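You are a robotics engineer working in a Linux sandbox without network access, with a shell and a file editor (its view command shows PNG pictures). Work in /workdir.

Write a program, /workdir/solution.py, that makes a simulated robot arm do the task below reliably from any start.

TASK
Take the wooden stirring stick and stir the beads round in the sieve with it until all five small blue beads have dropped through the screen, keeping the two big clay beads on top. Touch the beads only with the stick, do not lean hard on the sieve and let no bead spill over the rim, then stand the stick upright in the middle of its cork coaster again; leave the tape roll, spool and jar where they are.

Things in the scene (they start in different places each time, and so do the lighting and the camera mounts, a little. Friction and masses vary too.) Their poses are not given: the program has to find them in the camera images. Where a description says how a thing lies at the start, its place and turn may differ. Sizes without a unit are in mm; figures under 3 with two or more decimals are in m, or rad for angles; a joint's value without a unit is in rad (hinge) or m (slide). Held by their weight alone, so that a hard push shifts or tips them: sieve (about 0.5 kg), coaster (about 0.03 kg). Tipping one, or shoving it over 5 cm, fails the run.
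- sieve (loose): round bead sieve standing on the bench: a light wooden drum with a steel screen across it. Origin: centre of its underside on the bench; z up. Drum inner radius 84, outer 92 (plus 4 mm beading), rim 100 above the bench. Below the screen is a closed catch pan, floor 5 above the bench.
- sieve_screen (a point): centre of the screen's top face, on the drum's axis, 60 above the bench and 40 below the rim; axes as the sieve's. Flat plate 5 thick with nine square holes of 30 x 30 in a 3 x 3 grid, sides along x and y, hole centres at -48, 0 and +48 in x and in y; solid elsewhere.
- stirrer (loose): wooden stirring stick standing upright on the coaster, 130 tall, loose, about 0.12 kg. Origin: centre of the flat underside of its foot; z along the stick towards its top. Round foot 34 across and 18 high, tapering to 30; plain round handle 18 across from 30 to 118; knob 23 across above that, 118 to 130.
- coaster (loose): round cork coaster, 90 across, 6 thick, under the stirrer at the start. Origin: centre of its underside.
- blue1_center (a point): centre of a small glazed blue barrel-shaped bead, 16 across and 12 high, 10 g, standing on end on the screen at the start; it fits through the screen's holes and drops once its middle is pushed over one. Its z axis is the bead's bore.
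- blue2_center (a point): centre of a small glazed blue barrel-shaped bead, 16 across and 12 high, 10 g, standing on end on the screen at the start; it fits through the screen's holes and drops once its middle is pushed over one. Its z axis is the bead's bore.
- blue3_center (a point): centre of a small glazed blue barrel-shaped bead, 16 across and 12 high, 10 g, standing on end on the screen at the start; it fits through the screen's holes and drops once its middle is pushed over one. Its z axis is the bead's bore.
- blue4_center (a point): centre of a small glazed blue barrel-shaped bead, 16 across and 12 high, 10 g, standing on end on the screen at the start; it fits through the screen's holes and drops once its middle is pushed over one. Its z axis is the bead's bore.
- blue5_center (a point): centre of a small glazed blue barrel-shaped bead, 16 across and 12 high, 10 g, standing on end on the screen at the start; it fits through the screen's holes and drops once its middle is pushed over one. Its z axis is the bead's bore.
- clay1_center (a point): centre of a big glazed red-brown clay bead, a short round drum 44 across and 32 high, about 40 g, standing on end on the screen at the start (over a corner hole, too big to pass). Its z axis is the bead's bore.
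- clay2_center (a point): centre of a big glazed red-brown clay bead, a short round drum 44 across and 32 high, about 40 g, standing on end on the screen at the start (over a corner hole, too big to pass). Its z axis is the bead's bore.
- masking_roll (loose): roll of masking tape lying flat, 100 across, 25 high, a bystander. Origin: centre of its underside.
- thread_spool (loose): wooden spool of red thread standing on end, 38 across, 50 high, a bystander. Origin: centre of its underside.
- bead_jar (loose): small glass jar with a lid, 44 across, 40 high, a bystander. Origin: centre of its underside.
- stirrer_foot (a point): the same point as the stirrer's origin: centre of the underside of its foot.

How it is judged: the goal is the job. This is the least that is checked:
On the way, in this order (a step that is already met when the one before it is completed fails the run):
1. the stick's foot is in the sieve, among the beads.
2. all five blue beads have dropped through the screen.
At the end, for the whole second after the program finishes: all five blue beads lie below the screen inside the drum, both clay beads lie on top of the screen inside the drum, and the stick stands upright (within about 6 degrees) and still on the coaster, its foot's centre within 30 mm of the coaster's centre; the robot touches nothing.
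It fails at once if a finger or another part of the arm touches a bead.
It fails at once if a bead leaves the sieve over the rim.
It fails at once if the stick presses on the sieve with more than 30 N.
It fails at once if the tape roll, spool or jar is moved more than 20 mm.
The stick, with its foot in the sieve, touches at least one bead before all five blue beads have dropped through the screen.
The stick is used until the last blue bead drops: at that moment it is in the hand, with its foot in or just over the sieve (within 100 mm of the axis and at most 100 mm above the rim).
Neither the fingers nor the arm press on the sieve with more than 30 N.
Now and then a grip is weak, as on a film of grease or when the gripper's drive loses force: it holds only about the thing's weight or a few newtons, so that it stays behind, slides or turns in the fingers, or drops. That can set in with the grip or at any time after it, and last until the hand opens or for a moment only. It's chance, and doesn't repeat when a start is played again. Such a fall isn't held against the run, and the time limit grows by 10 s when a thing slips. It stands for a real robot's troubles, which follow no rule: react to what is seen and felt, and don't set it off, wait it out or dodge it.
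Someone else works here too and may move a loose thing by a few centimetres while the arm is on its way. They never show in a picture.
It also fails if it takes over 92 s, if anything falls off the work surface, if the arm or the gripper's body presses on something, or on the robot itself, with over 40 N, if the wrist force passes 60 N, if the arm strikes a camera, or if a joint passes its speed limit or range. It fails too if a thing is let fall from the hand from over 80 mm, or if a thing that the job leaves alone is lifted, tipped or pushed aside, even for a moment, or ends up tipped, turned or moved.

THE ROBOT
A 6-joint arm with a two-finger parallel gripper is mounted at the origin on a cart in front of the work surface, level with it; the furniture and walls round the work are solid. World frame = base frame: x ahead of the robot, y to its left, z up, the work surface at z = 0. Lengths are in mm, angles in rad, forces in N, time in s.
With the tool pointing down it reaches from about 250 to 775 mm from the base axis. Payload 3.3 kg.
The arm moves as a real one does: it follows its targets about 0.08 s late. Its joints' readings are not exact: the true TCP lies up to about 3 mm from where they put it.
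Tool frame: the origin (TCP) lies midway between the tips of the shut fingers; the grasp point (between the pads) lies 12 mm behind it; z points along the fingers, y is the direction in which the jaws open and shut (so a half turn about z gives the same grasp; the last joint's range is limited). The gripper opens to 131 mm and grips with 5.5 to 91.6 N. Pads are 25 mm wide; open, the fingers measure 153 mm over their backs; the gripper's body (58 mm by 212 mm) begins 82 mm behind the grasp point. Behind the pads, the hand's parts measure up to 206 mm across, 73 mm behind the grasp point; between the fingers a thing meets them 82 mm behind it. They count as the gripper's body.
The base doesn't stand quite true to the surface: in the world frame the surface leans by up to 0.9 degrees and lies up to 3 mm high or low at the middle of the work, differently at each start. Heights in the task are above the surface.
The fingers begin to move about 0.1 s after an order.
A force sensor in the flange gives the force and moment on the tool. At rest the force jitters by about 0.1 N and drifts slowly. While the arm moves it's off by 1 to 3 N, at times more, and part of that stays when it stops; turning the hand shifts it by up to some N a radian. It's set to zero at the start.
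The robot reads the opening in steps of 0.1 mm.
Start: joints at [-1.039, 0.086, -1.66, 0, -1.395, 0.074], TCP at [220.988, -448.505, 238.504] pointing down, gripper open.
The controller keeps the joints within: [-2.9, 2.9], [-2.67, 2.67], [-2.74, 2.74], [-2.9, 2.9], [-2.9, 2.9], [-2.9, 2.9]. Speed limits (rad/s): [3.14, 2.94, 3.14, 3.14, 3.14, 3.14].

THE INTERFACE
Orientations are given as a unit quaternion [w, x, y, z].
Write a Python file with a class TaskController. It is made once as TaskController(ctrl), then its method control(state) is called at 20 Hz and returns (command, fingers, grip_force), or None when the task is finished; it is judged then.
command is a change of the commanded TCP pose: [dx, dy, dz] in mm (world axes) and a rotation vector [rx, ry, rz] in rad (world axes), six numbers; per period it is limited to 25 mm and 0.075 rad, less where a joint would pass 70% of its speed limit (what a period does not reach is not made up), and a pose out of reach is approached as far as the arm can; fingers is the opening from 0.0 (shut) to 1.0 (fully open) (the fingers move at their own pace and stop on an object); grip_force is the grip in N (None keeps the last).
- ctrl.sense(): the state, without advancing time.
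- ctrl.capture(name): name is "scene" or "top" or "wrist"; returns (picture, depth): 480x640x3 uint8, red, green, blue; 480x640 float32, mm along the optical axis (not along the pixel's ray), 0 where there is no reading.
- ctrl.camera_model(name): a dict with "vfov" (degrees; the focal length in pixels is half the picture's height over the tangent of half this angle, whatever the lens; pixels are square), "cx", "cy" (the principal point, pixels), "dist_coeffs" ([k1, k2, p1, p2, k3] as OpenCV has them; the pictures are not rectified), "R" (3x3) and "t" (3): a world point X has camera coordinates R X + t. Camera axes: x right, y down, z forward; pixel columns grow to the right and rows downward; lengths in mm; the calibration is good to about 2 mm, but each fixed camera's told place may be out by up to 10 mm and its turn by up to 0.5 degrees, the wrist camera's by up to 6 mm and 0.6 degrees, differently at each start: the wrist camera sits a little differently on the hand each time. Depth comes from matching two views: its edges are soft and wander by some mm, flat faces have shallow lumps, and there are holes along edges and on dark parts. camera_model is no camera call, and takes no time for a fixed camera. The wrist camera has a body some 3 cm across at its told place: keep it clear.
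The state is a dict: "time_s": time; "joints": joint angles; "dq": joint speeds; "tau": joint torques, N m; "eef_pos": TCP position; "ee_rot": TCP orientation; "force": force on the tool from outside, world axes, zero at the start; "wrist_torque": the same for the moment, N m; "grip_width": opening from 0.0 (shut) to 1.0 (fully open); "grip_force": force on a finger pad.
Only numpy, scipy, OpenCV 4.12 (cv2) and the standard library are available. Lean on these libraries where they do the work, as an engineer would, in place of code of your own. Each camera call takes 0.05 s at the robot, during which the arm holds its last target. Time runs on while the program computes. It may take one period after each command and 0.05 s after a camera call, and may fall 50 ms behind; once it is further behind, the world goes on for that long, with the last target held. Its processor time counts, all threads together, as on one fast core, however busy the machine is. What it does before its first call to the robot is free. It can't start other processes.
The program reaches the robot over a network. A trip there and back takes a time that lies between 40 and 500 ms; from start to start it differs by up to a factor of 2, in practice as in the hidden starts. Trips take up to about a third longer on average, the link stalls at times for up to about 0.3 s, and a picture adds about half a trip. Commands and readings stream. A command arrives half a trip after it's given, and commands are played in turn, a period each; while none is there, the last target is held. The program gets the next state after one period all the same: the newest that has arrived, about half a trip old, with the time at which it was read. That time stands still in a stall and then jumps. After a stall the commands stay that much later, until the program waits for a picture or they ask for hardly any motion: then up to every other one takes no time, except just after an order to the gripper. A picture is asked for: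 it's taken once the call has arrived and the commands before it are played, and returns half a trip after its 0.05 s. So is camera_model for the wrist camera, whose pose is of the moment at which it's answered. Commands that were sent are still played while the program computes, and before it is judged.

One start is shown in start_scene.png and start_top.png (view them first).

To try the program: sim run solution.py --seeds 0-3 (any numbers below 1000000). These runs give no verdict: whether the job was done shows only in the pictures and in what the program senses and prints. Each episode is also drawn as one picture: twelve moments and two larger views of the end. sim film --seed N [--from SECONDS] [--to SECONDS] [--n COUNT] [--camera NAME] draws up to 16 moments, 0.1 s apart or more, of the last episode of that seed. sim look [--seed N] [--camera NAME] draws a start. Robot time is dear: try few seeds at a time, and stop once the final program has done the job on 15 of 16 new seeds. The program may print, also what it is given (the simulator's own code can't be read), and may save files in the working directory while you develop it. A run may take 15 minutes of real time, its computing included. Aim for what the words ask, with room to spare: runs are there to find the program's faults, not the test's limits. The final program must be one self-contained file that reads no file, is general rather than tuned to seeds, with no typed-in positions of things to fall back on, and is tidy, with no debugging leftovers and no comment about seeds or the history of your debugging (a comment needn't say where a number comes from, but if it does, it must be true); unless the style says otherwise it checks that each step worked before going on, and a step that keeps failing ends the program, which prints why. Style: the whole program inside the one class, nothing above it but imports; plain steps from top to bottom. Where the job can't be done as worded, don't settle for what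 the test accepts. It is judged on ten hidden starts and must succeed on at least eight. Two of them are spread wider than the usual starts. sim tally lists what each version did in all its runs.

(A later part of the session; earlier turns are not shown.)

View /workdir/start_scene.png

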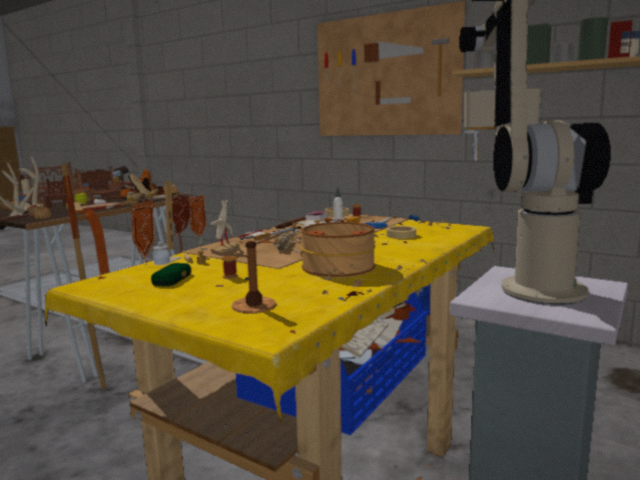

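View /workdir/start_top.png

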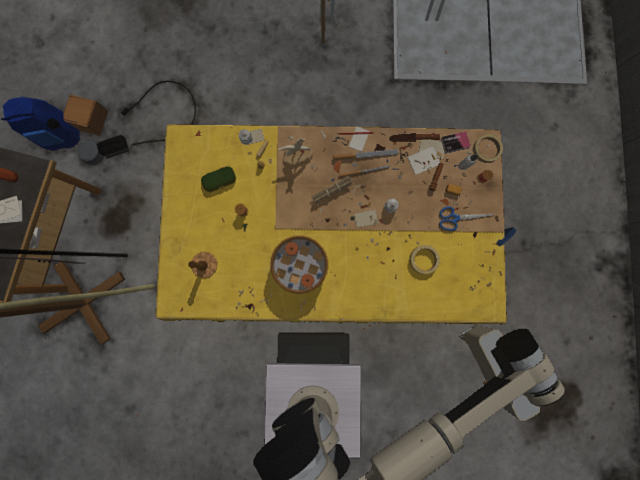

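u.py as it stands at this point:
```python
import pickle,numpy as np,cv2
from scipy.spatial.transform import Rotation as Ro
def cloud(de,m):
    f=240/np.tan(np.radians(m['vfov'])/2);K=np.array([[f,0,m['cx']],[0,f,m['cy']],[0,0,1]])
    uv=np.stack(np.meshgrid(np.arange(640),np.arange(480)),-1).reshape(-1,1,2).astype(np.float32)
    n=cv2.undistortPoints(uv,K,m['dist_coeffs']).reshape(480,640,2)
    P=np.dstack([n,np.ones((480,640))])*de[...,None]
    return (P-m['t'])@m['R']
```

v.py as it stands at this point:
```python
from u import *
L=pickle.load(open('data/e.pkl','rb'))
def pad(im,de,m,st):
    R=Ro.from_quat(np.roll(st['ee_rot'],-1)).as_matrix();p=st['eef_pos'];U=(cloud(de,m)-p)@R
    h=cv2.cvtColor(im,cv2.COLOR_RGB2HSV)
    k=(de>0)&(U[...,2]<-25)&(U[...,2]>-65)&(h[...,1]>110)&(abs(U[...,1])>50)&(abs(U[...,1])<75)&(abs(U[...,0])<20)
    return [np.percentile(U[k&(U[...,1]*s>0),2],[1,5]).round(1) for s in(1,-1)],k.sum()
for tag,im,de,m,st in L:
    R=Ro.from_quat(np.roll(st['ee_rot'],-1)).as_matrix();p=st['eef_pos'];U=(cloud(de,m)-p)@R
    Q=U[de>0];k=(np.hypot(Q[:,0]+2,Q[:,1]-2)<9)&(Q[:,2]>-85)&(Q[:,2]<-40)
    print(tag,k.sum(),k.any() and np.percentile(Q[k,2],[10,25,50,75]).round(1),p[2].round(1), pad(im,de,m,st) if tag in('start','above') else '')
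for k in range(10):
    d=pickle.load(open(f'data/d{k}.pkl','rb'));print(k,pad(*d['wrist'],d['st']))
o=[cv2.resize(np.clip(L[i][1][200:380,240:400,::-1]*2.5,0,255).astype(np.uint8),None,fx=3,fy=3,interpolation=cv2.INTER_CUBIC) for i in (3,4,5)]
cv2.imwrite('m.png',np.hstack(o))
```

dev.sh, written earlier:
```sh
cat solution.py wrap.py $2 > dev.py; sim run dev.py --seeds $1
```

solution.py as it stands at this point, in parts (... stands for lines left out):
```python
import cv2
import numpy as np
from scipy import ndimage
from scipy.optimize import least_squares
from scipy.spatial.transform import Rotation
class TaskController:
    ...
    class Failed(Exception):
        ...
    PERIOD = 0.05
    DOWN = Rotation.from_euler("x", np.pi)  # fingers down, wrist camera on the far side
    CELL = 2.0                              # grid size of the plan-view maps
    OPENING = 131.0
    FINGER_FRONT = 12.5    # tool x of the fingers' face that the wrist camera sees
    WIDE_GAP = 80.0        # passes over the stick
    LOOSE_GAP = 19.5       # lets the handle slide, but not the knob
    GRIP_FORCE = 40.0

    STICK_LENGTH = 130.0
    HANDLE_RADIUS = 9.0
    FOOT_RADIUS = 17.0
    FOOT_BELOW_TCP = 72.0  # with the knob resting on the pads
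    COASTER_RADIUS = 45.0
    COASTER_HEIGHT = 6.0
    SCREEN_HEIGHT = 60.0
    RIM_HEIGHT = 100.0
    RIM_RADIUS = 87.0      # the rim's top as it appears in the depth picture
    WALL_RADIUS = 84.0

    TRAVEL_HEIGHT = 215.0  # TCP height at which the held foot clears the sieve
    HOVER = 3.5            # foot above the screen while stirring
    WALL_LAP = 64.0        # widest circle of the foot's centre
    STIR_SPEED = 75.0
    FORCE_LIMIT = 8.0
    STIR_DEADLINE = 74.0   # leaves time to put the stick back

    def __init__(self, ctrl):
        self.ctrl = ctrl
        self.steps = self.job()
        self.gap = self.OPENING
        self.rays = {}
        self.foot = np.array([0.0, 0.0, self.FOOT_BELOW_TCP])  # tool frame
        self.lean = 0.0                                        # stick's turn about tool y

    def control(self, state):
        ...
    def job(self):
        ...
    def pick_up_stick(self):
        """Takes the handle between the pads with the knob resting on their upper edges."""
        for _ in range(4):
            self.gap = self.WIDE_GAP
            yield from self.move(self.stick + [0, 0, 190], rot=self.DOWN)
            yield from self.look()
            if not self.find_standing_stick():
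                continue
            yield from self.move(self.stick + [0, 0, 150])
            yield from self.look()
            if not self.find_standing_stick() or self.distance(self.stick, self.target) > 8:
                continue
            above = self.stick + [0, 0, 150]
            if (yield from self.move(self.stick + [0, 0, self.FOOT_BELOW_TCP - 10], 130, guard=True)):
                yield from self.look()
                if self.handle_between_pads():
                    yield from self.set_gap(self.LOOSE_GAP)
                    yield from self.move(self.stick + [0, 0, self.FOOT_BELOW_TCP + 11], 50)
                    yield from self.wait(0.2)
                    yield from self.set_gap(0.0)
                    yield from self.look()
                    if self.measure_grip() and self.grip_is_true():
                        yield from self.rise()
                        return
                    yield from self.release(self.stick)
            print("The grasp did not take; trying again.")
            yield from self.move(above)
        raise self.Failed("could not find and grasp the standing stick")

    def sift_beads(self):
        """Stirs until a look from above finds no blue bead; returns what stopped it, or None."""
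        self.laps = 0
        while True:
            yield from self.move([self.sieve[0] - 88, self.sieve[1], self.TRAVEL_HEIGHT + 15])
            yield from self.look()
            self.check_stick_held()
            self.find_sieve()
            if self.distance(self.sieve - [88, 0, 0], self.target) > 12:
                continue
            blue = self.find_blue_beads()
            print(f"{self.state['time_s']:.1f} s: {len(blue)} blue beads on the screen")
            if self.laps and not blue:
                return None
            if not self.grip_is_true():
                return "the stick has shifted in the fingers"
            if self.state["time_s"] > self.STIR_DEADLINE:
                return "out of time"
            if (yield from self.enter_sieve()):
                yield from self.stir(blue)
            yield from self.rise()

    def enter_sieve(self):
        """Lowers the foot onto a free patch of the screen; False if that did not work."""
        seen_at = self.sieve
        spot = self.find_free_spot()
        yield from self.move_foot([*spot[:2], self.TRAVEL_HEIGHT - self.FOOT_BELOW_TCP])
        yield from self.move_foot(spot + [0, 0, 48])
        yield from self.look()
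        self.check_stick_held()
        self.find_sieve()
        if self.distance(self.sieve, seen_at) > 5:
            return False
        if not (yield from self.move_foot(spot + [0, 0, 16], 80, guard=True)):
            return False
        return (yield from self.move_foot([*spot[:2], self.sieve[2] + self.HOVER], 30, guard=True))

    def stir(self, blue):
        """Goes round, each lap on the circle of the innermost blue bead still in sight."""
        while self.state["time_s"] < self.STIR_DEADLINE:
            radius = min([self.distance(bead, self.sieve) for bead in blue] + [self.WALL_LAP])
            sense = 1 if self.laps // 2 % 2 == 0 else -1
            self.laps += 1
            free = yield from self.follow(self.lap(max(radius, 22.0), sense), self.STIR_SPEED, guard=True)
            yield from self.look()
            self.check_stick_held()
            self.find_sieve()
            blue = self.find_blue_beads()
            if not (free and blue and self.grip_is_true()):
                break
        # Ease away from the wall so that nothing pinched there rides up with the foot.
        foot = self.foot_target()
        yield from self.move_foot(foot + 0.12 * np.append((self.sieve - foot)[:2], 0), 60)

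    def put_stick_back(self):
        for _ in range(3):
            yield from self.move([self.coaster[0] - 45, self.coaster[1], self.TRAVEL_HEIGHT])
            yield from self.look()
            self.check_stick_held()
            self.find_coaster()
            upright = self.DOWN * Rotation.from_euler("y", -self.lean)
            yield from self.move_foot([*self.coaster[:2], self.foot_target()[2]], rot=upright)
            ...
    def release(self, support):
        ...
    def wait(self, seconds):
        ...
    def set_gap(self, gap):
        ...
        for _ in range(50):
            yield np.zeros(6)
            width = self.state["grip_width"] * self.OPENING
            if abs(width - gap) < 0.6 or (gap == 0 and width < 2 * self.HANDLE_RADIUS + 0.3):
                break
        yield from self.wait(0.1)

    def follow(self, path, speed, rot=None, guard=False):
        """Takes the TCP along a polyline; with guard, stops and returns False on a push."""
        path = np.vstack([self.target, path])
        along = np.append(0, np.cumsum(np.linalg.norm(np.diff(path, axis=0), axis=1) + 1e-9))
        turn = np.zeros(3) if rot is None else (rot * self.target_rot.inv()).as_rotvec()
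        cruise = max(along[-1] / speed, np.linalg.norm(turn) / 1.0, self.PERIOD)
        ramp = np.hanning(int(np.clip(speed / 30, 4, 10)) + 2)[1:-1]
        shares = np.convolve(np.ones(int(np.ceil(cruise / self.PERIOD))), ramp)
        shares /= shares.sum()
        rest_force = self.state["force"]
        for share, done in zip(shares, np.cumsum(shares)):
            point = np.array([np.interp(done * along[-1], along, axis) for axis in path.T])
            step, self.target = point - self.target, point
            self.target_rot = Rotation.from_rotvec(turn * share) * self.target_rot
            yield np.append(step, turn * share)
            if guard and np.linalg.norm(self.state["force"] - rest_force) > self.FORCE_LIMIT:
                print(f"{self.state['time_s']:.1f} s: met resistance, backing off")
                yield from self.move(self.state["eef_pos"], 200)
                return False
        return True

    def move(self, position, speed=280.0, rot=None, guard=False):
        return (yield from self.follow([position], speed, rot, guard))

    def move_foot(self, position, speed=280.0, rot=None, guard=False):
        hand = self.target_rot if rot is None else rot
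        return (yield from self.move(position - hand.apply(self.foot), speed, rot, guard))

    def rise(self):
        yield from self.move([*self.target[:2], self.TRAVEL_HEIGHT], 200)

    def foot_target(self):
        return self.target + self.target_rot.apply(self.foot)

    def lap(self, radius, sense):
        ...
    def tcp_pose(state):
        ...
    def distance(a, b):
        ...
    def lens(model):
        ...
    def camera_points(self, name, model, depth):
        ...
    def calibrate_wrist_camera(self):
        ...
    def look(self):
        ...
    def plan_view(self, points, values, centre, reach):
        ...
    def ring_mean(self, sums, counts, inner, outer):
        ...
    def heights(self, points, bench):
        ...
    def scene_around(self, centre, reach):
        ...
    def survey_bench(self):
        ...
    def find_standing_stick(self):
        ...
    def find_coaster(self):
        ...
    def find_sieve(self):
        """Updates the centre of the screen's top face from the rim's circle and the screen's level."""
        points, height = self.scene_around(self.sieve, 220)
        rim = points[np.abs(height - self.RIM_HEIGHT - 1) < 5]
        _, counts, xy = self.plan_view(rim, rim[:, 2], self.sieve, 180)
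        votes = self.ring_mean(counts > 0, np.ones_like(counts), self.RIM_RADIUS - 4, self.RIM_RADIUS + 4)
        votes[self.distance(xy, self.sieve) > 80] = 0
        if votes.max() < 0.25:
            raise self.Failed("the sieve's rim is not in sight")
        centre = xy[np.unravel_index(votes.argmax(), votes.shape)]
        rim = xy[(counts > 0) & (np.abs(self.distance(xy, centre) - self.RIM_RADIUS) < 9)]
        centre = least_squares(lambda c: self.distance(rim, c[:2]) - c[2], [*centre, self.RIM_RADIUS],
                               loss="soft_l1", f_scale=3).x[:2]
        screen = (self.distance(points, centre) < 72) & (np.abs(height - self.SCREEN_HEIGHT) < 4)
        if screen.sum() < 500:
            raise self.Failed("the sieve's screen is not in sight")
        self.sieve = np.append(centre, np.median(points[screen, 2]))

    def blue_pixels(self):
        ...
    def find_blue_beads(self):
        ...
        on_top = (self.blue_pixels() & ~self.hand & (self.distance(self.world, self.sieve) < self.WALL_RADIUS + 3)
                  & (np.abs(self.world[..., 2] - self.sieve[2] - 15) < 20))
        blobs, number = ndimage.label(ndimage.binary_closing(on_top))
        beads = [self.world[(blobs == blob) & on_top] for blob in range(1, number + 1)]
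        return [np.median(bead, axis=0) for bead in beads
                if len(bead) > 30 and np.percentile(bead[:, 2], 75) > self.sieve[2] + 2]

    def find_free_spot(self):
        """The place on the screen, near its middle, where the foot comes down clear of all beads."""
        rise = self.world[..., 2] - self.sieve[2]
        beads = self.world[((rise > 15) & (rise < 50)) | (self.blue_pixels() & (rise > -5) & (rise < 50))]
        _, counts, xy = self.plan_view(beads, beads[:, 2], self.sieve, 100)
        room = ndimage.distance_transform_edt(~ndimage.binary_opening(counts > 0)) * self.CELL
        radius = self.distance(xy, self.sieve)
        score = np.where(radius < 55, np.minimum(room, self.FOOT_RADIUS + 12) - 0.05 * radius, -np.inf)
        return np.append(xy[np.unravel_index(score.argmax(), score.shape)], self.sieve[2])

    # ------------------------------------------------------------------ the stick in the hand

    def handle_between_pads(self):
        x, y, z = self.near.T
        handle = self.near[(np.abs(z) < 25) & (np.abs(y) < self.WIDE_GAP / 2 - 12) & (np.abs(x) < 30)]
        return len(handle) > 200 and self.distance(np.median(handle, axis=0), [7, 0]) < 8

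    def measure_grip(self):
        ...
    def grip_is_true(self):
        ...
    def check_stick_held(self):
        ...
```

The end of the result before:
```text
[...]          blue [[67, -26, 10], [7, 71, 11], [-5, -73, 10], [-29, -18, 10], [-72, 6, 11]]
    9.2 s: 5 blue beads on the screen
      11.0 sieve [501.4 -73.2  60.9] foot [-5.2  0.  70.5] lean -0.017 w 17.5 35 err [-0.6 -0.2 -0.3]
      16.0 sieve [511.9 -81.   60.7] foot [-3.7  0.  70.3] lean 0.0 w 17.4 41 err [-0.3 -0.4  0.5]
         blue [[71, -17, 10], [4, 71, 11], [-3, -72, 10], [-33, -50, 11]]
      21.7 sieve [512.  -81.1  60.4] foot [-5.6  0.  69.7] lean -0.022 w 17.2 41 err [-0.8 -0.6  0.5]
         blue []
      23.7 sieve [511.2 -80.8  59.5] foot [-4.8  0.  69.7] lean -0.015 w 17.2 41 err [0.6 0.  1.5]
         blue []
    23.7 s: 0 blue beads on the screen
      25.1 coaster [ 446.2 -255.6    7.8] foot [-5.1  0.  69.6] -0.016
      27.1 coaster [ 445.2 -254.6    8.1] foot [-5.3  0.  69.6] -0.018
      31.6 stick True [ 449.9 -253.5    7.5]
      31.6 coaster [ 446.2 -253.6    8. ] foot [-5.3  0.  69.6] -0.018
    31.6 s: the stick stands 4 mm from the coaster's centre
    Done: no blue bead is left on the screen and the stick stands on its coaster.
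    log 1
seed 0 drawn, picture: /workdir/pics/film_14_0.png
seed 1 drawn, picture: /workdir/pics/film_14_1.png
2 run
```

```bash
cd /workdir; cat > show.py <<'E'
import sys,pickle,numpy as np,cv2
L,T=pickle.load(open(f'data/r{sys.argv[1]}.pkl','rb'))
o=[cv2.putText(cv2.resize(l['im'][:380,:,::-1],(480,285)),f"{l['t']:.1f}",(10,275),0,.8,(255,255,255),2) for l in L][int(sys.argv[2]) if len(sys.argv)>2 else 0:][:16]
while len(o)%4:o.append(o[0]*0)
im=np.vstack([np.hstack(o[i:i+4]) for i in range(0,len(o),4)])
g=np.full((500,1920,3),255,np.uint8);X=T[:,0]/T[-1,0]*1900
for t in range(int(T[-1,0])+1):
    x=int(t/T[-1,0]*1900);cv2.line(g,(x,0),(x,500),(230,230,230));cv2.putText(g,str(t),(x,495),0,.4,0)
for y in range(0,500,30):cv2.line(g,(0,y),(1920,y),(230,230,230))
for k,c in enumerate([(0,0,255),(0,160,0),(255,0,0)]):cv2.polylines(g,[np.c_[X,150-15*T[:,7+k]].astype(np.int32)],0,c)
cv2.polylines(g,[np.c_[X,390-15*np.clip(T[:,3]-T[:,6],-6,6)].astype(np.int32)],0,(0,0,0))
cv2.imwrite('m.png',np.vstack([im,g]))
E
python3 show.py 0; cp m.png m2.png; python3 show.py 1
```

View /workdir/m2.png

View /workdir/m.png

View /workdir/pics/film_14_0.png

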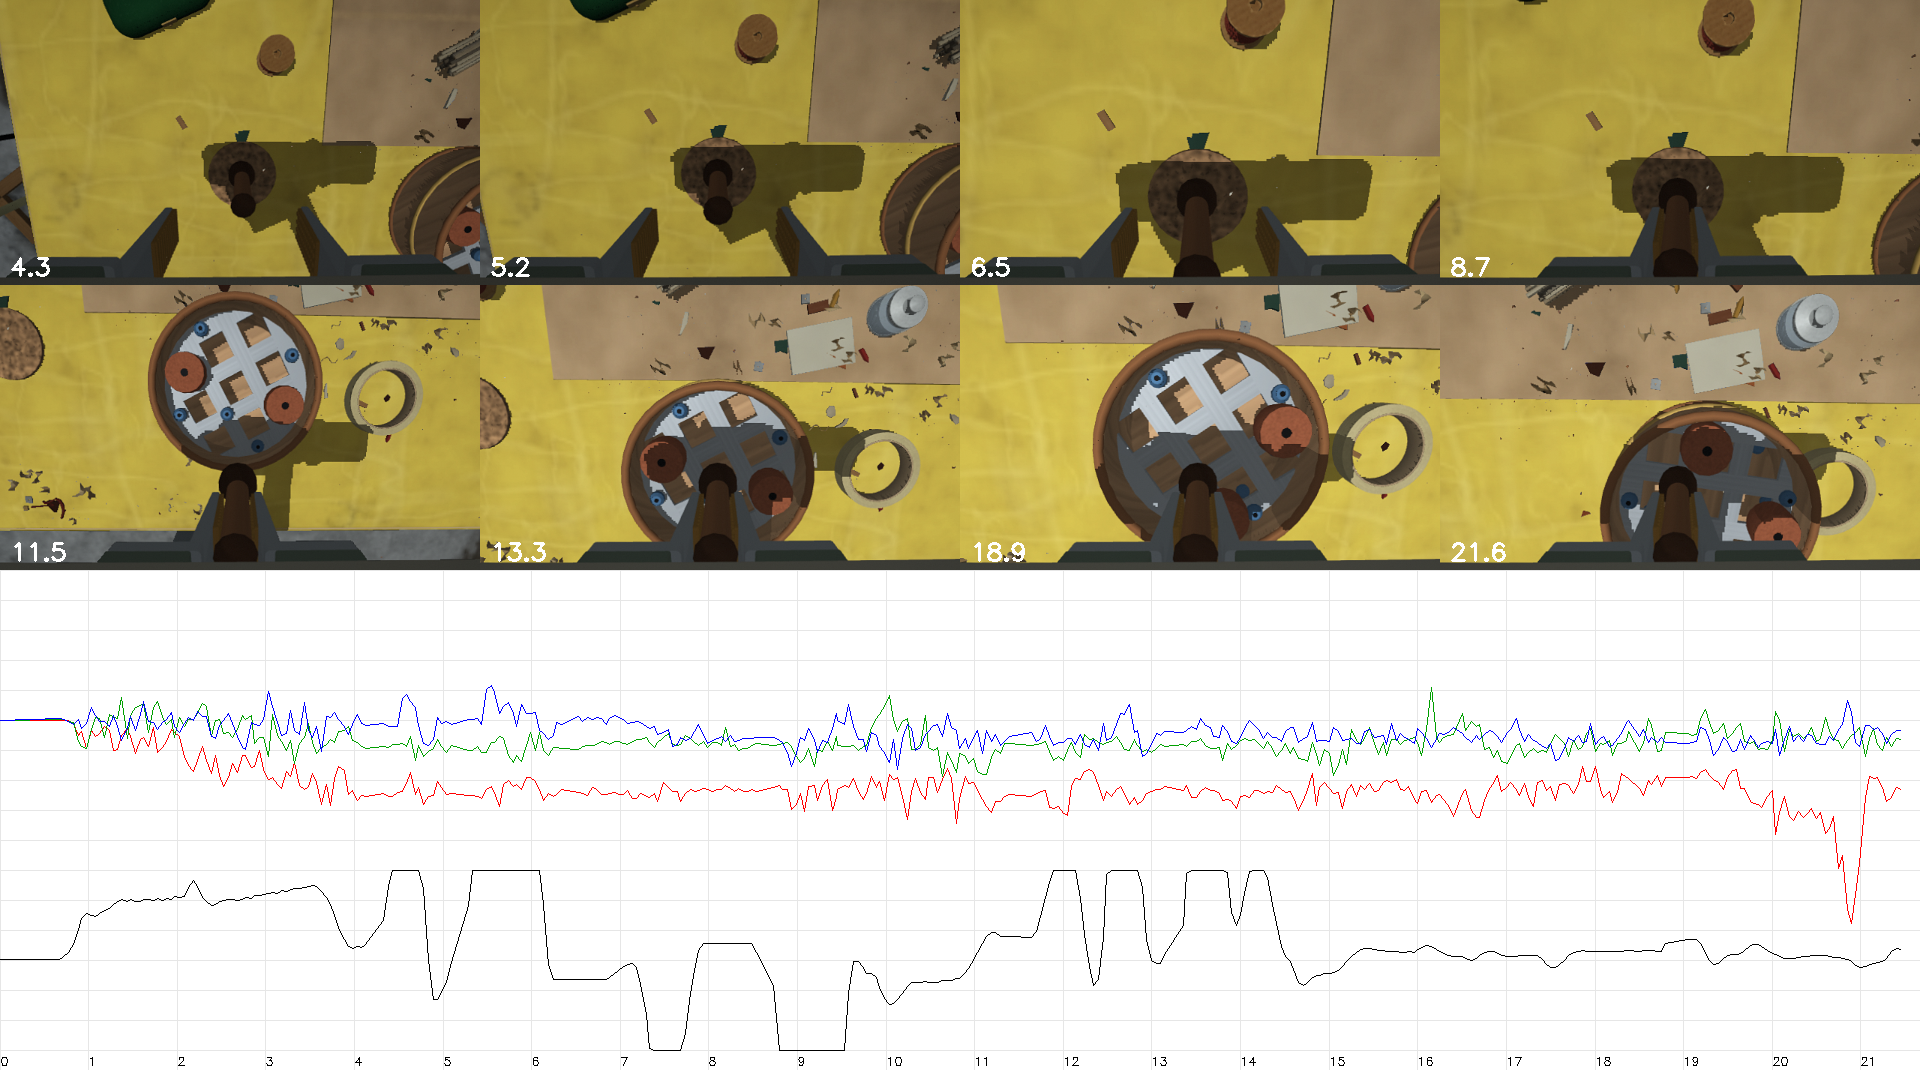

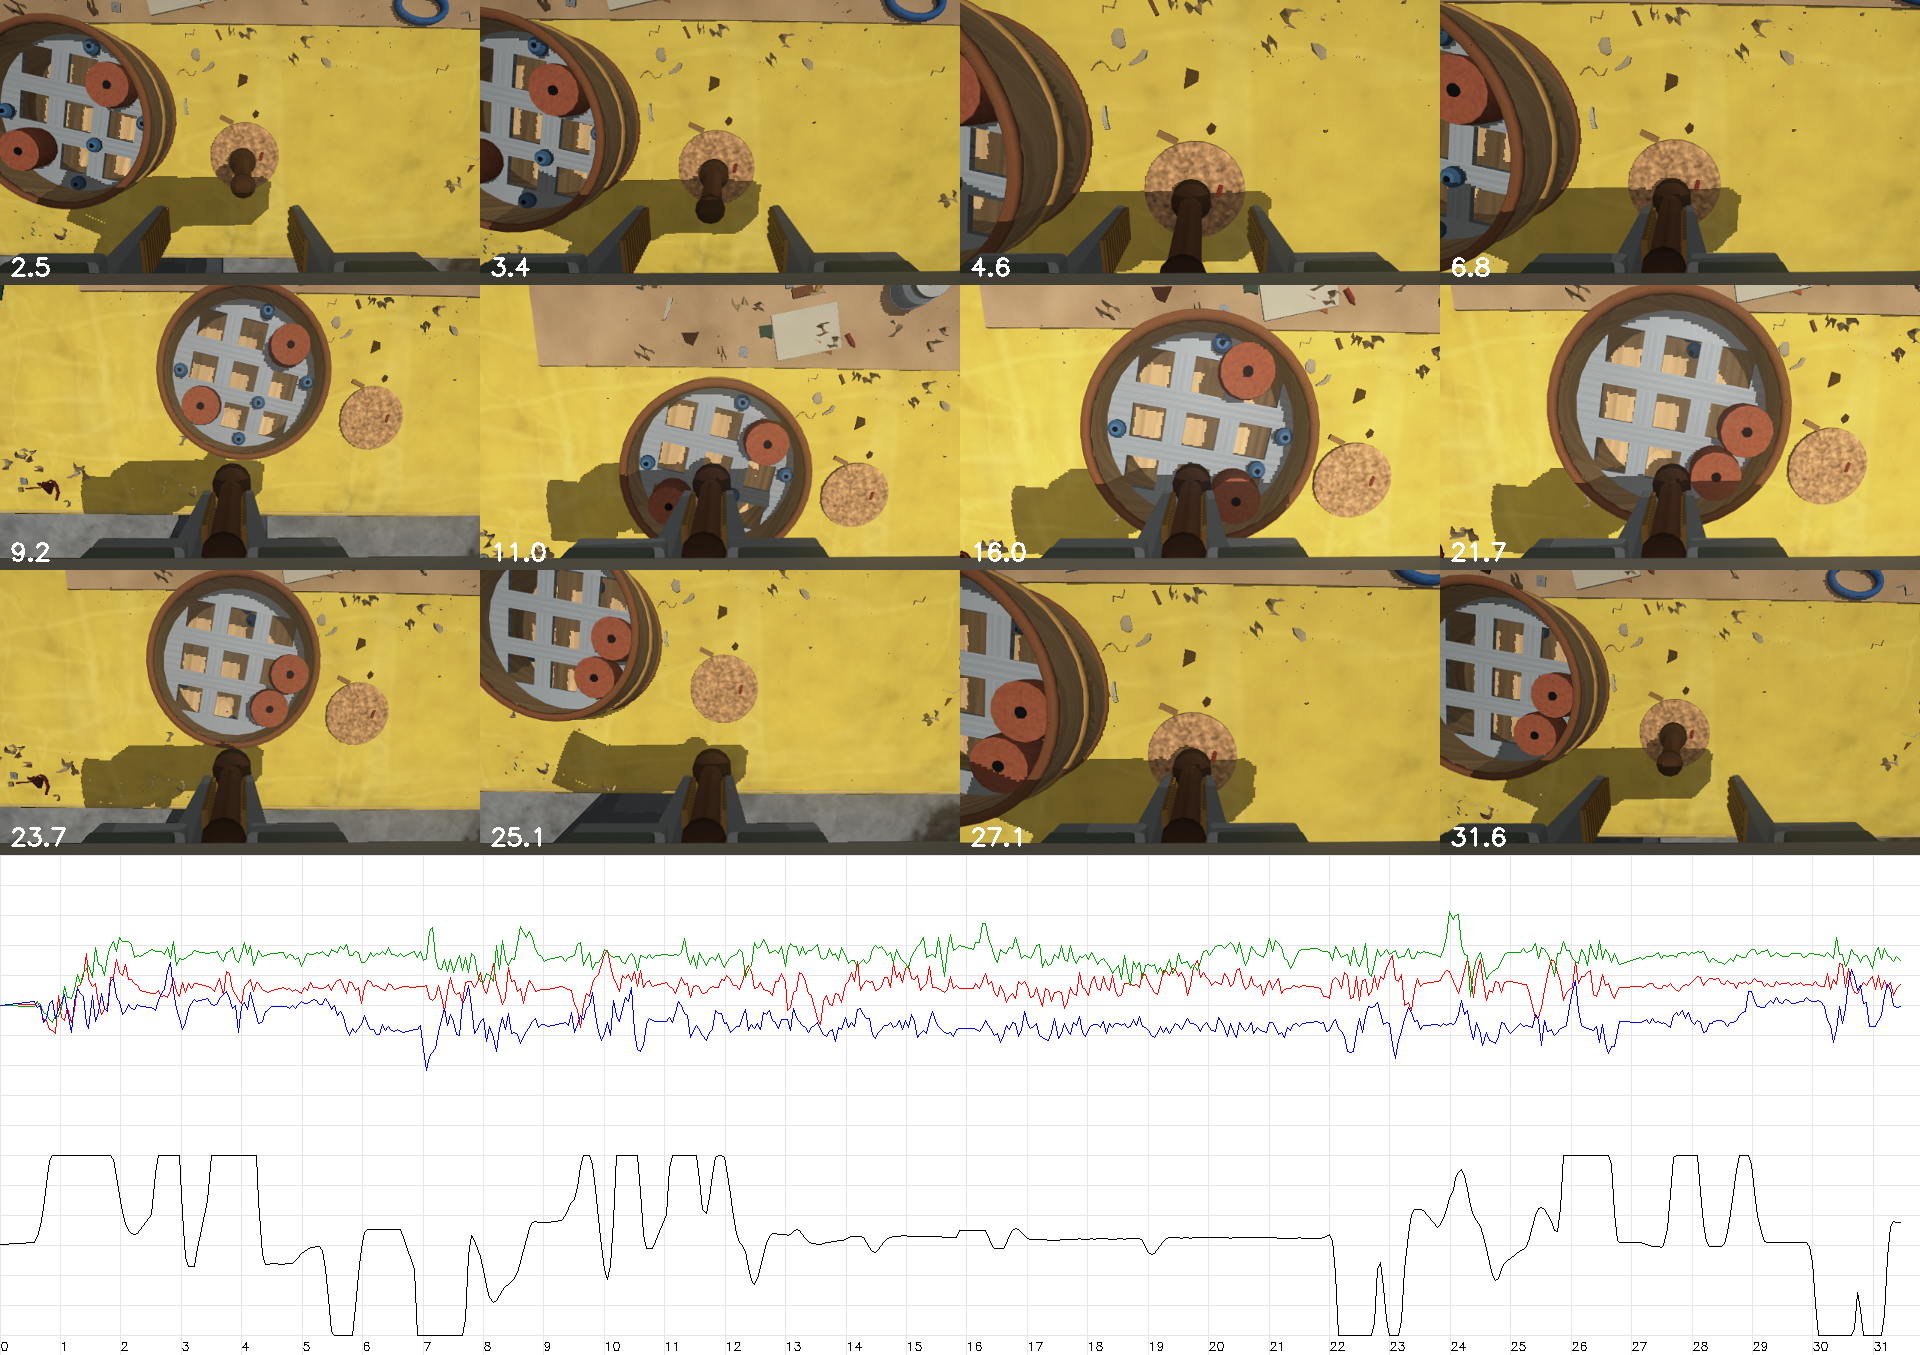

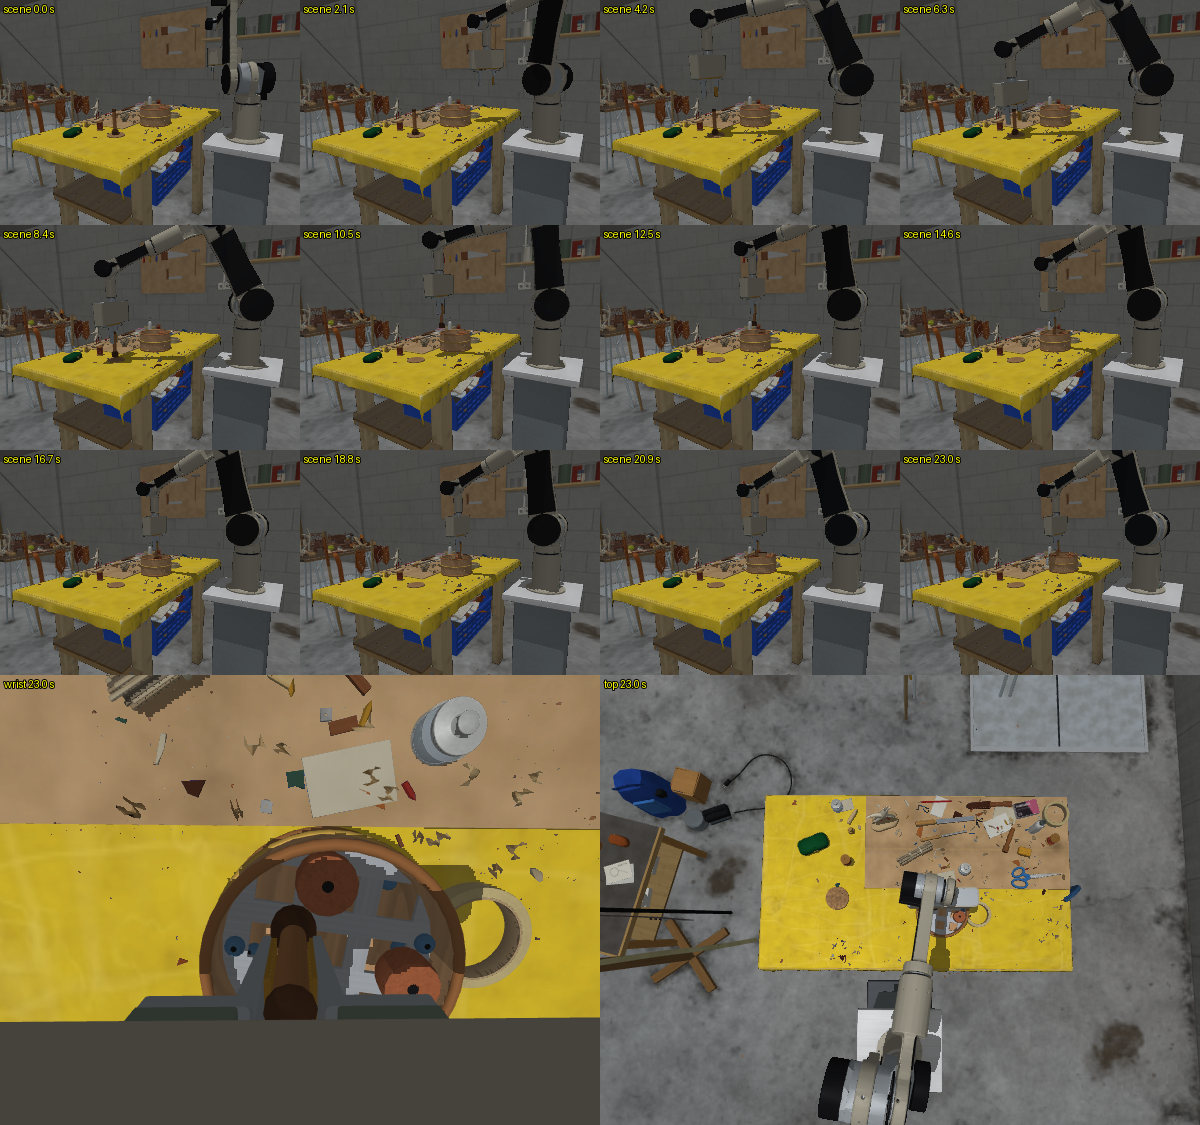

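```bash
cd /workdir; cat > v.py <<'E'
from u import *
from solution import TaskController as C
from scipy.optimize import least_squares
c=C(None)
for r in (0,1):
  L,T=pickle.load(open(f'data/r{r}.pkl','rb'))
  for l in L:
    p=l['st']['eef_pos'];W=l['w']
    if c.distance(p,l['sieve'])>110:continue
    c.scene=W[(W[...,2]<p[2]-5)&(c.distance(W,p)>24)]
    pts,h=c.scene_around(l['sieve'],220)
    rim=pts[abs(h-101)<5];rim=rim[c.distance(rim,l['sieve'])>70]
    f=least_squares(lambda x:c.distance(rim,x[:2])-x[2],[*l['sieve'][:2],87],loss='cauchy',f_scale=3).x
    k=(abs(c.distance(pts,f)-89)<2)&(h>80);a=np.degrees(np.arctan2(*(pts[k,:2]-f[:2]).T[::-1]))
    print(r,l['t'],f.round(1),(p[:2]-f[:2]).round(),[round(float(np.median(h[k][abs(a-b)<15])),1) for b in range(-120,121,30) if (abs(a-b)<15).any()])
E
python3 v.py
```

```text
0 11.5417 [514.1 -56.   86.1] [-78.  -4.] [99.6, 98.9, 99.7, 100.0, 100.0, 99.9, 99.8, 100.0, 99.8]
0 13.3083 [515.9 -56.3  85.8] [ 6. -1.] [101.3, 99.3, 99.2, 98.1, 98.0, 98.3, 98.4, 100.8, 100.9]
0 18.9417 [514.3 -67.5  85.9] [-29.  11.] [101.4, 100.4, 100.3, 99.6, 99.5, 99.7, 100.0, 101.0, 101.4]
0 21.6 [ 514.2 -153.5   86.8] [28. 26.] [100.4, 100.2, 99.6, 98.9, 98.3, 97.7, 98.7, 98.6]
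1 9.2 [500.5 -73.3  85.9] [-91.  10.] [100.2, 99.6, 100.4, 100.8, 100.5, 100.8, 100.3, 100.2, 100.1]
1 10.9833 [502.2 -73.4  85.9] [4. 3.] [101.0, 100.0, 97.9, 97.0, 98.2, 99.0, 99.6, 100.5, 101.1]
1 16.0083 [512.5 -81.2  85.8] [-41.   8.] [100.5, 100.2, 99.9, 99.3, 99.4, 99.7, 100.1, 100.6, 101.0]
1 21.6917 [512.4 -81.3  85.8] [-58.  -0.] [100.8, 100.6, 100.4, 100.1, 100.6, 100.4, 100.4, 100.7, 101.0]
1 23.6833 [511.4 -80.8  86. ] [-87.  -0.] [100.6, 98.4, 99.8, 99.4, 100.5, 99.7, 100.3, 100.4, 99.8]
```

```bash
cd /workdir; cat > plot.py <<'E'
import sys,pickle,numpy as np,cv2
o=[]
for r in sys.argv[1:]:
    L,T=pickle.load(open(f'data/r{r}.pkl','rb'))
    k=np.where((abs(T[:,6]-137)<12)&(T[:,10]<19)&(np.hypot(*(T[:,4:6]-L[-1]['sieve'][:2]).T)<140))[0];T=T[k[0]:k[-1]]
    g=np.full((300,1900,3),255,np.uint8);t0=T[0,0];S=1880/(T[-1,0]-t0);X=(T[:,0]-t0)*S
    for t in range(int(t0),int(T[-1,0])+1):
        x=int((t-t0)*S);cv2.line(g,(x,0),(x,500),(230,230,230));cv2.putText(g,str(t),(x,295),0,.4,0)
    for y in range(0,300,25):cv2.line(g,(0,y),(1920,y),(230,230,230))
    for k,c in enumerate([(0,0,255),(0,160,0),(255,0,0)]):cv2.polylines(g,[np.c_[X,75-25*(T[:,7+k]-np.median(T[:,7+k]))].astype(np.int32)],0,c)
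    for k,s,c in ((13,-1,(0,0,255)),(12,1,(0,160,0))):cv2.polylines(g,[np.c_[X,225-s*25/.3*(T[:,k]-np.median(T[:,k]))].astype(np.int32)],0,c)
    cv2.putText(g,r,(5,20),0,.7,0);o.append(g)
cv2.imwrite('m.png',np.vstack(o))
E
python3 plot.py 0 1
```

View /workdir/m.png

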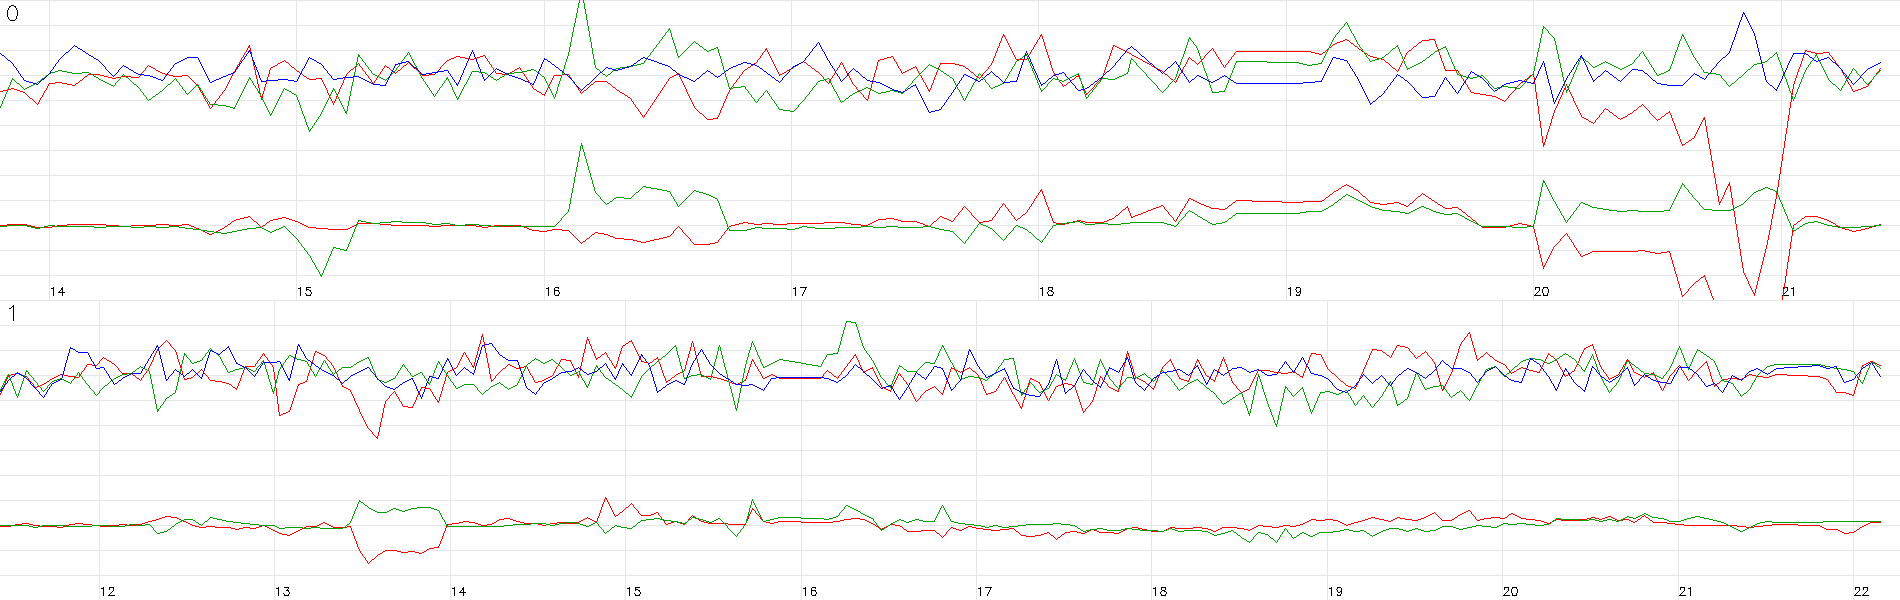

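```bash
cd /workdir; cat > ed.py <<'E'
import re
s=open('solution.py').read()
def rep(a,b):
    global s
    assert s.count(a)==1,(s.count(a),a); s=s.replace(a,b)
def method(name,new):
    global s
    m=re.search(r'    def '+name+r'\(.*?(?=\n    def |\n    @|\n    # ---|\Z)',s,re.S); assert m,name
    s=s[:m.start()]+new.strip('\n')+'\n'+s[m.end():]
def save(): open('solution.py','w').write(s)
E
cat > e1.py <<'E'
from ed import *
rep('''    WALL_LAP = 64.0        # widest circle of the foot's centre
    STIR_SPEED = 75.0
    FORCE_LIMIT = 8.0
''','''    LAP_RADIUS = 63.5      # the foot follows the wall, so it drives beads along it, not into it
    ENTRY_RADIUS = 58.0
    STIR_SPEED = 50.0
    FORCE_LIMIT = 7.0
    JAM_MOMENT = 0.28      # N m at the wrist: more than beads take, less than slides the sieve
''')
rep("RIM_RADIUS = 87.0 ","RIM_RADIUS = 86.0 ")
rep("FOOT_BELOW_TCP = 72.0","FOOT_BELOW_TCP = 71.0")
rep("        self.laps = 0\n","        stirred = False\n")
rep("if self.laps and not blue","if stirred and not blue")
rep("                yield from self.stir(blue)\n","                yield from self.stir(blue)\n                stirred = True\n")
rep("        self.rays = {}\n","        self.rays = {}\n        self.direction = 1                                     # +1 stirs anticlockwise\n")
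rep('''            return False
        if not (yield from self.move_foot(spot + [0, 0, 16], 80''','''            return False
        self.free_moment = self.state["wrist_torque"][:2]
        if not (yield from self.move_foot(spot + [0, 0, 16], 70''')
rep('''        yield from self.move_foot(spot + [0, 0, 48])''','''        yield from self.move_foot(spot + [0, 0, 50])''')
method('stir','''
    def stir(self, blue):
        """Goes round in arcs, with a look after each, until two looks running find no blue bead."""
        empty_looks = 0
        while empty_looks < 2 and self.state["time_s"] < self.STIR_DEADLINE:
            before = self.sieve
            free = yield from self.follow(self.arc(blue), self.STIR_SPEED, blocked=self.jam_guard())
            yield from self.look()
            self.check_stick_held()
            self.find_sieve()
            if not self.grip_is_true():
                break
            if not free or self.distance(self.sieve, before) > 6:
                self.direction = -self.direction
            blue = self.find_blue_beads()
            empty_looks = 0 if blue else empty_looks + 1
        # Ease away from the wall so that nothing pinched there rides up with the foot.
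        foot = self.foot_target()
        yield from self.move_foot(foot + 0.1 * np.append((self.sieve - foot)[:2], 0), self.STIR_SPEED)
''')
method('lap','''
    def arc(self, blue):
        """TCP path along the wall to the sieve's left or right side, where the camera sees most of it.

        Abreast of a blue bead that lies inside the lap, the path dips in to drive it to the middle hole.
        """
        def bearing(point):
            return self.direction * np.arctan2(point[1] - self.sieve[1], point[0] - self.sieve[0])

        start = bearing(self.foot_target())
        sweep = (np.pi / 2 - start - 0.5) % np.pi + 0.5
        stops = [(swept, self.LAP_RADIUS) for swept in np.linspace(0.1, sweep, 60)]
        for bead in blue:
            swept = (bearing(bead) - start) % (2 * np.pi)
            if self.distance(bead, self.sieve) < 46 and swept < sweep + 0.2:
                stops += [(swept, self.LAP_RADIUS), (swept, 26.0), (swept, self.LAP_RADIUS)]
        swept, radii = np.array(sorted(stops, key=lambda stop: stop[0])).T
        angles = self.direction * (start + swept)
        ring = np.column_stack([radii * np.cos(angles), radii * np.sin(angles), np.full(len(radii), self.HOVER)])
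        return self.sieve + ring - self.target_rot.apply(self.foot)
''')
rep('''rot=None, guard=False):
        """Takes the TCP along a polyline; with guard, stops and returns False on a push."""''','''rot=None, blocked=None):
        """Takes the TCP along a polyline; once blocked() is true, backs off and returns False."""''')
rep('''        rest_force = self.state["force"]
        for share''','''        for share''')
rep('''if guard and np.linalg.norm(self.state["force"] - rest_force) > self.FORCE_LIMIT:''','if blocked and blocked():')
rep('''        return (yield from self.follow([position], speed, rot, guard))
''','''        return (yield from self.follow([position], speed, rot, self.push_guard() if guard else None))
''')
rep('''    def rise(self):''','''    def push_guard(self):
        rest = self.state["force"]
        return lambda: np.linalg.norm(self.state["force"] - rest) > self.FORCE_LIMIT

    def jam_guard(self):
        """Feels a wedged bead by the wrist moment, which is far less noisy than the force."""
        pushed, moments = self.push_guard(), [0.0, 0.0, 0.0]

        def jammed():
            moments.append(np.linalg.norm(self.state["wrist_torque"][:2] - self.free_moment))
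            return pushed() or (len(moments) > 12 and min(moments[-3:]) > self.JAM_MOMENT)
        return jammed

    def rise(self):''')
method('find_free_spot','''
    def find_free_spot(self):
        """The place near the wall where the foot comes down farthest from all beads."""
        rise = self.world[..., 2] - self.sieve[2]
        clay = (rise > 24) & (self.distance(self.world, self.sieve) < self.WALL_RADIUS - 10)
        beads = self.world[(clay | (self.blue_pixels() & (rise > -5))) & (rise < 50)]
        _, counts, xy = self.plan_view(beads, beads[:, 2], self.sieve, 100)
        room = ndimage.distance_transform_edt(~ndimage.binary_opening(counts > 0)) * self.CELL
        # Among places with room enough, the one nearest the robot gives the camera the best view.
        score = np.minimum(room, self.FOOT_RADIUS + 9) - 0.01 * xy[..., 0]
        score[np.abs(self.distance(xy, self.sieve) - self.ENTRY_RADIUS) > 1.5] = -np.inf
        return np.append(xy[np.unravel_index(score.argmax(), score.shape)], self.sieve[2])
''')
rep("votes[self.distance(xy, self.sieve) > 80] = 0\n        if votes.max() < 0.25","votes[self.distance(xy, self.sieve) > 90] = 0\n        if votes.max() < 0.2")
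rep('''least_squares(lambda c: self.distance(rim, c[:2]) - c[2], [*centre, self.RIM_RADIUS],
                               loss="soft_l1", f_scale=3).x[:2]''','''least_squares(lambda c: self.distance(rim, c) - self.RIM_RADIUS, centre, loss="soft_l1", f_scale=3).x''')
rep('''                if self.handle_between_pads():
''','''                if self.find_handle_between_pads():
                    yield from self.move([*self.stick[:2], self.target[2]], 60)
''')
method('handle_between_pads','''
    def find_handle_between_pads(self):
        """Updates the stick's place from its handle, seen between the open fingers."""
        x, y, z = self.near.T
        handle = self.near[(np.abs(z + 10) < 20) & (np.abs(y) < self.WIDE_GAP / 2 - 12) & (np.abs(x) < 35)]
        if len(handle) < 200:
            return False
        side = np.median(handle[:, 1])
        front = np.median(handle[np.abs(handle[:, 1] - side) < 4, 0])
        position, rot = self.tcp_pose(self.state)
        self.stick[:2] = (position + rot.apply([front - self.HANDLE_RADIUS, side, 0]))[:2]
        return True
''')
save()
E
python3 e1.py; sh dev.sh 0-3
```

```text
seed 0: ran (41.56 s, 0.8 s of it while the program computed)
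  peaks (forces smoothed over 0.04 s; joint_speed as a share of its limit): {'wrist_N': 3.42, 'joint_speed': 0.24}
  printed:
      4.3 stick True [574.3 243.5  12.1]
      5.2 stick True [574.1 242.   12.2]
      11.8 sieve [514.2 -56.   62.7] foot [ 0.6  0.  69.9] lean -0.007 w 17.5 35 err [0.6 0.4 1.4]
         blue [[62, 39, 10], [35, -62, 8], [-30, 11, 10], [-31, 66, 12], [-68, -25, 10]]
    11.8 s: 5 blue beads on the screen
      13.7 sieve [516.9 -56.   64.5] foot [ 1.   0.  69.8] lean -0.001 w 17.5 35 err [-0.6 -0.5  0. ]
      18.4 sieve [515.7 -57.2  62.7] foot [ 0.7  0.  69.5] lean -0.007 w 17.4 41 err [-0.2 -0.1  0.7]
         blue [[35, -60, 9], [-30, 13, 11]]
      24.6 sieve [516.8 -56.3  64.8] foot [ 0.2  0.  69. ] lean -0.011 w 17.2 41 err [ 0.  -1.   0.1]
         blue []
      29.4 sieve [515.9 -57.2  62.6] foot [-0.   0.  68.9] lean -0.012 w 17.2 41 err [-0.3 -0.1  0.8]
         blue []
      31.6 sieve [514.5 -55.7  62.4] foot [ 0.6  0.  68.9] lean -0.005 w 17.2 41 err [ 0.6 -0.7  1.9]
         blue []
    31.6 s: 0 blue beads on the screen
      33.8 coaster [566.6 243.7  11.9] foot [ 1.4  0.  68.9] 0.003
      35.6 coaster [567.6 242.7  12.4] foot [-0.1  0.  68.9] -0.013
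      40.1 stick True [571.7 244.8  11.6]
      40.1 coaster [566.6 243.7  12.3] foot [-0.1  0.  68.9] -0.013
    40.1 s: the stick stands 5 mm from the coaster's centre
    Done: no blue bead is left on the screen and the stick stands on its coaster.
    log 2
seed 1: ran (40.93 s, 1.04 s of it while the program computed)
  peaks (forces smoothed over 0.04 s; joint_speed as a share of its limit): {'wrist_N': 3.51, 'joint_speed': 0.2}
  printed:
      2.5 stick True [ 445.9 -252.     7.3]
      3.5 stick True [ 446.  -253.2    7.7]
      9.6 sieve [500.3 -73.1  60.1] foot [ 1.9  0.  70.4] lean -0.004 w 17.5 35 err [0.4 0.2 1.5]
         blue [[67, -26, 10], [7, 71, 11], [-5, -73, 10], [-29, -18, 10], [-72, 6, 11]]
    9.6 s: 5 blue beads on the screen
      11.3 sieve [501.8 -73.3  61.2] foot [ 3.1  0.  70.5] lean 0.009 w 17.5 35 err [-0.6 -0.3 -0.3]
      13.9 sieve [503.2 -73.4  61.6] foot [ 2.2  0.  70.4] lean -0.001 w 17.5 35 err [ 0.1 -1.4  0.1]
         blue [[65, -26, 10], [23, -70, 11], [6, 70, 10], [-30, -18, 11]]
      18.5 sieve [501.8 -74.1  60.5] foot [ 3.   0.  69.8] lean 0.009 w 17.2 42 err [-0.3 -0.2  0.7]
         blue [[-30, -16, 11]]
      24.7 sieve [503.1 -73.2  61.8] foot [ 2.7  0.  69.5] lean 0.007 w 17.2 41 err [ 0.1 -1.6  0.2]
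         blue []
      29.4 sieve [501.9 -74.   60.5] foot [ 3.1  0.  69.5] lean 0.009 w 17.2 41 err [-0.3 -0.1  0.7]
         blue []
      31.6 sieve [500.9 -73.1  59.9] foot [ 2.6  0.  69.5] lean 0.004 w 17.2 41 err [ 0.6 -0.7  1.6]
         blue []
    31.6 s: 0 blue beads on the screen
      33.1 coaster [ 446.2 -255.6    7.9] foot [ 2.8  0.  69.4] 0.009
      35.0 coaster [ 445.2 -254.6    8.1] foot [ 3.2  0.  69.5] 0.012
      39.5 stick True [ 449.1 -253.7    7.3]
      39.5 coaster [ 446.2 -253.6    7.9] foot [ 3.2  0.  69.5] 0.012
    39.5 s: the stick stands 3 mm from the coaster's centre
    Done: no blue bead is left on the screen and the stick stands on its coaster.
    log 4
seed 2: stopped at 42.65 s: the program stopped with an error, or used up its computing time (42.65 s, 1.0 s of it while the program computed)
  peaks (forces smoothed over 0.04 s; joint_speed as a share of its limit): {'wrist_N': 4.62, 'joint_speed': 0.22}
  printed:
    Traceback (most recent call last):
      File "/workdir/dev.py", line 543, in control
        pickle.dump((s.L,np.array(s.T)),open(f'data/r{k}.pkl','wb'));print('log',k)
        ~~~~~~~~~~~^^^^^^^^^^^^^^^^^^^^^^^^^^^^^^^^^^^^^^^^^^^^^^^^^
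    OSError: [Errno 27] File too large
      2.7 stick True [ 421.3 -310.4   -1.5]
      3.7 stick True [ 421.9 -311.3   -1.1]
      10.1 sieve [498.5 -64.1  54.5] foot [ 1.3  0.  73.2] lean 0.002 w 17.5 35 err [ 0.3 -0.3  1.3]
      11.0 sieve [498.6 -64.4  54.5] foot [ 1.5  0.  73.1] lean 0.007 w 17.5 35 err [-0.2  0.   0.5]
         blue [[69, -23, 10], [32, 65, 11], [13, -30, 8], [-32, -66, 9], [-65, 34, 11]]
    11.0 s: 5 blue beads on the screen
      12.7 sieve [497.8 -64.9  55.2] foot [ 1.7  0.  73.1] lean 0.009 w 17.5 35 err [-0.8 -0.4 -0.8]
    14.3 s: met resistance, backing off
      15.0 sieve [498.8 -65.1  55.6] foot [ 1.8  0.  73.1] lean 0.01 w 17.5 35 err [-0.4  0.6  0.2]
         blue [[68, -21, 10], [31, 66, 11], [13, -28, 11], [-32, -65, 9]]
      16.5 sieve [499.2 -64.9  55.7] foot [ 1.2  0.  73.2] lean 0.003 w 17.5 35 err [0.3 0.  0.1]
         blue [[68, -21, 10], [31, 66, 11], [13, -28, 10], [-32, -64, 9]]
      22.8 sieve [501.5 -62.9  55.8] foot [ 1.   0.  72.5] lean 0.002 w 17.2 41 err [-0.3 -0.2  0.8]
         blue [[-61, 33, 9]]
      27.4 sieve [499.1 -65.3  55.7] foot [ 1.5  0.  72.2] lean 0.007 w 17.2 41 err [0.4 0.  0.1]
         blue []
      32.1 sieve [501.3 -62.6  55.8] foot [ 1.6  0.  72.4] lean 0.006 w 17.2 41 err [-0.3 -0.2  0.7]
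         blue []
      34.3 sieve [498.5 -64.7  53.9] foot [ 1.2  0.  72.3] lean 0.001 w 17.2 41 err [0.7 0.  1.4]
         blue []
    34.3 s: 0 blue beads on the screen
      36.1 coaster [ 426.  -314.2   -1.8] foot [ 1.4  0.  72.3] 0.004
      38.1 coaster [ 425.  -313.2   -0.9] foot [ 1.2  0.  72.3] 0.001
      42.6 stick True [ 428.3 -314.    -1.4]
      42.6 coaster [ 426.  -312.2   -1.5] foot [ 1.2  0.  72.3] 0.001
    42.6 s: the stick stands 3 mm from the coaster's centre
    Done: no blue bead is left on the screen and the stick stands on its coaster.
seed 3: ran (37.11 s, 0.47 s of it while the program computed)
  peaks (forces smoothed over 0.04 s; joint_speed as a share of its limit): {'wrist_N': 3.38, 'joint_speed': 0.21}
  printed:
      2.4 stick True [ 463.  -239.4    1. ]
      3.4 stick True [ 463.  -239.2    1.5]
      9.4 sieve [504.9 -42.4  55.5] foot [ 3.5  0.  69.8] lean 0.022 w 17.5 35 err [ 0.3 -0.1  1.5]
         blue [[64, 33, 12], [30, -65, 10], [29, -8, 10], [-29, 65, 11], [-65, -33, 9]]
    9.4 s: 5 blue beads on the screen
      10.9 sieve [505.4 -43.   56.1] foot [ 3.1  0.  69.8] lean 0.018 w 17.5 35 err [-0.7 -0.1 -0.7]
      14.8 sieve [507.9 -41.7  57.9] foot [ 3.1  0.  69.6] lean 0.017 w 17.4 42 err [ 0.3 -0.9  0.2]
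         blue [[62, 31, 11], [62, -41, 12], [28, -10, 10], [-30, 64, 10]]
      21.0 sieve [506.8 -43.6  56.6] foot [ 3.4  0.  68.9] lean 0.02 w 17.2 41 err [-0.3 -0.1  0.8]
         blue []
      25.6 sieve [508.7 -41.1  57.9] foot [ 3.9  0.  68.9] lean 0.027 w 17.2 41 err [ 0.3 -1.   0.2]
         blue []
      27.8 sieve [505.4 -42.2  54.8] foot [ 3.8  0.  68.9] lean 0.026 w 17.2 41 err [0.5 0.3 1.2]
         blue []
    27.8 s: 0 blue beads on the screen
      29.4 coaster [ 457.9 -239.     0.7] foot [ 2.9  0.  68.9] 0.016
      31.3 coaster [ 456.9 -240.     1.8] foot [ 4.   0.  68.9] 0.029
      35.7 stick True [ 458.8 -238.9    1.1]
      35.7 coaster [ 455.9 -239.     0.9] foot [ 4.   0.  68.9] 0.029
    35.7 s: the stick stands 3 mm from the coaster's centre
    Done: no blue bead is left on the screen and the stick stands on its coaster.
    log 3
seed 0 drawn, picture: /workdir/pics/film_18_0.png
seed 1 drawn, picture: /workdir/pics/film_18_1.png
seed 2 drawn, picture: /workdir/pics/film_18_2.png
seed 3 drawn, picture: /workdir/pics/film_18_3.png
4 run
```

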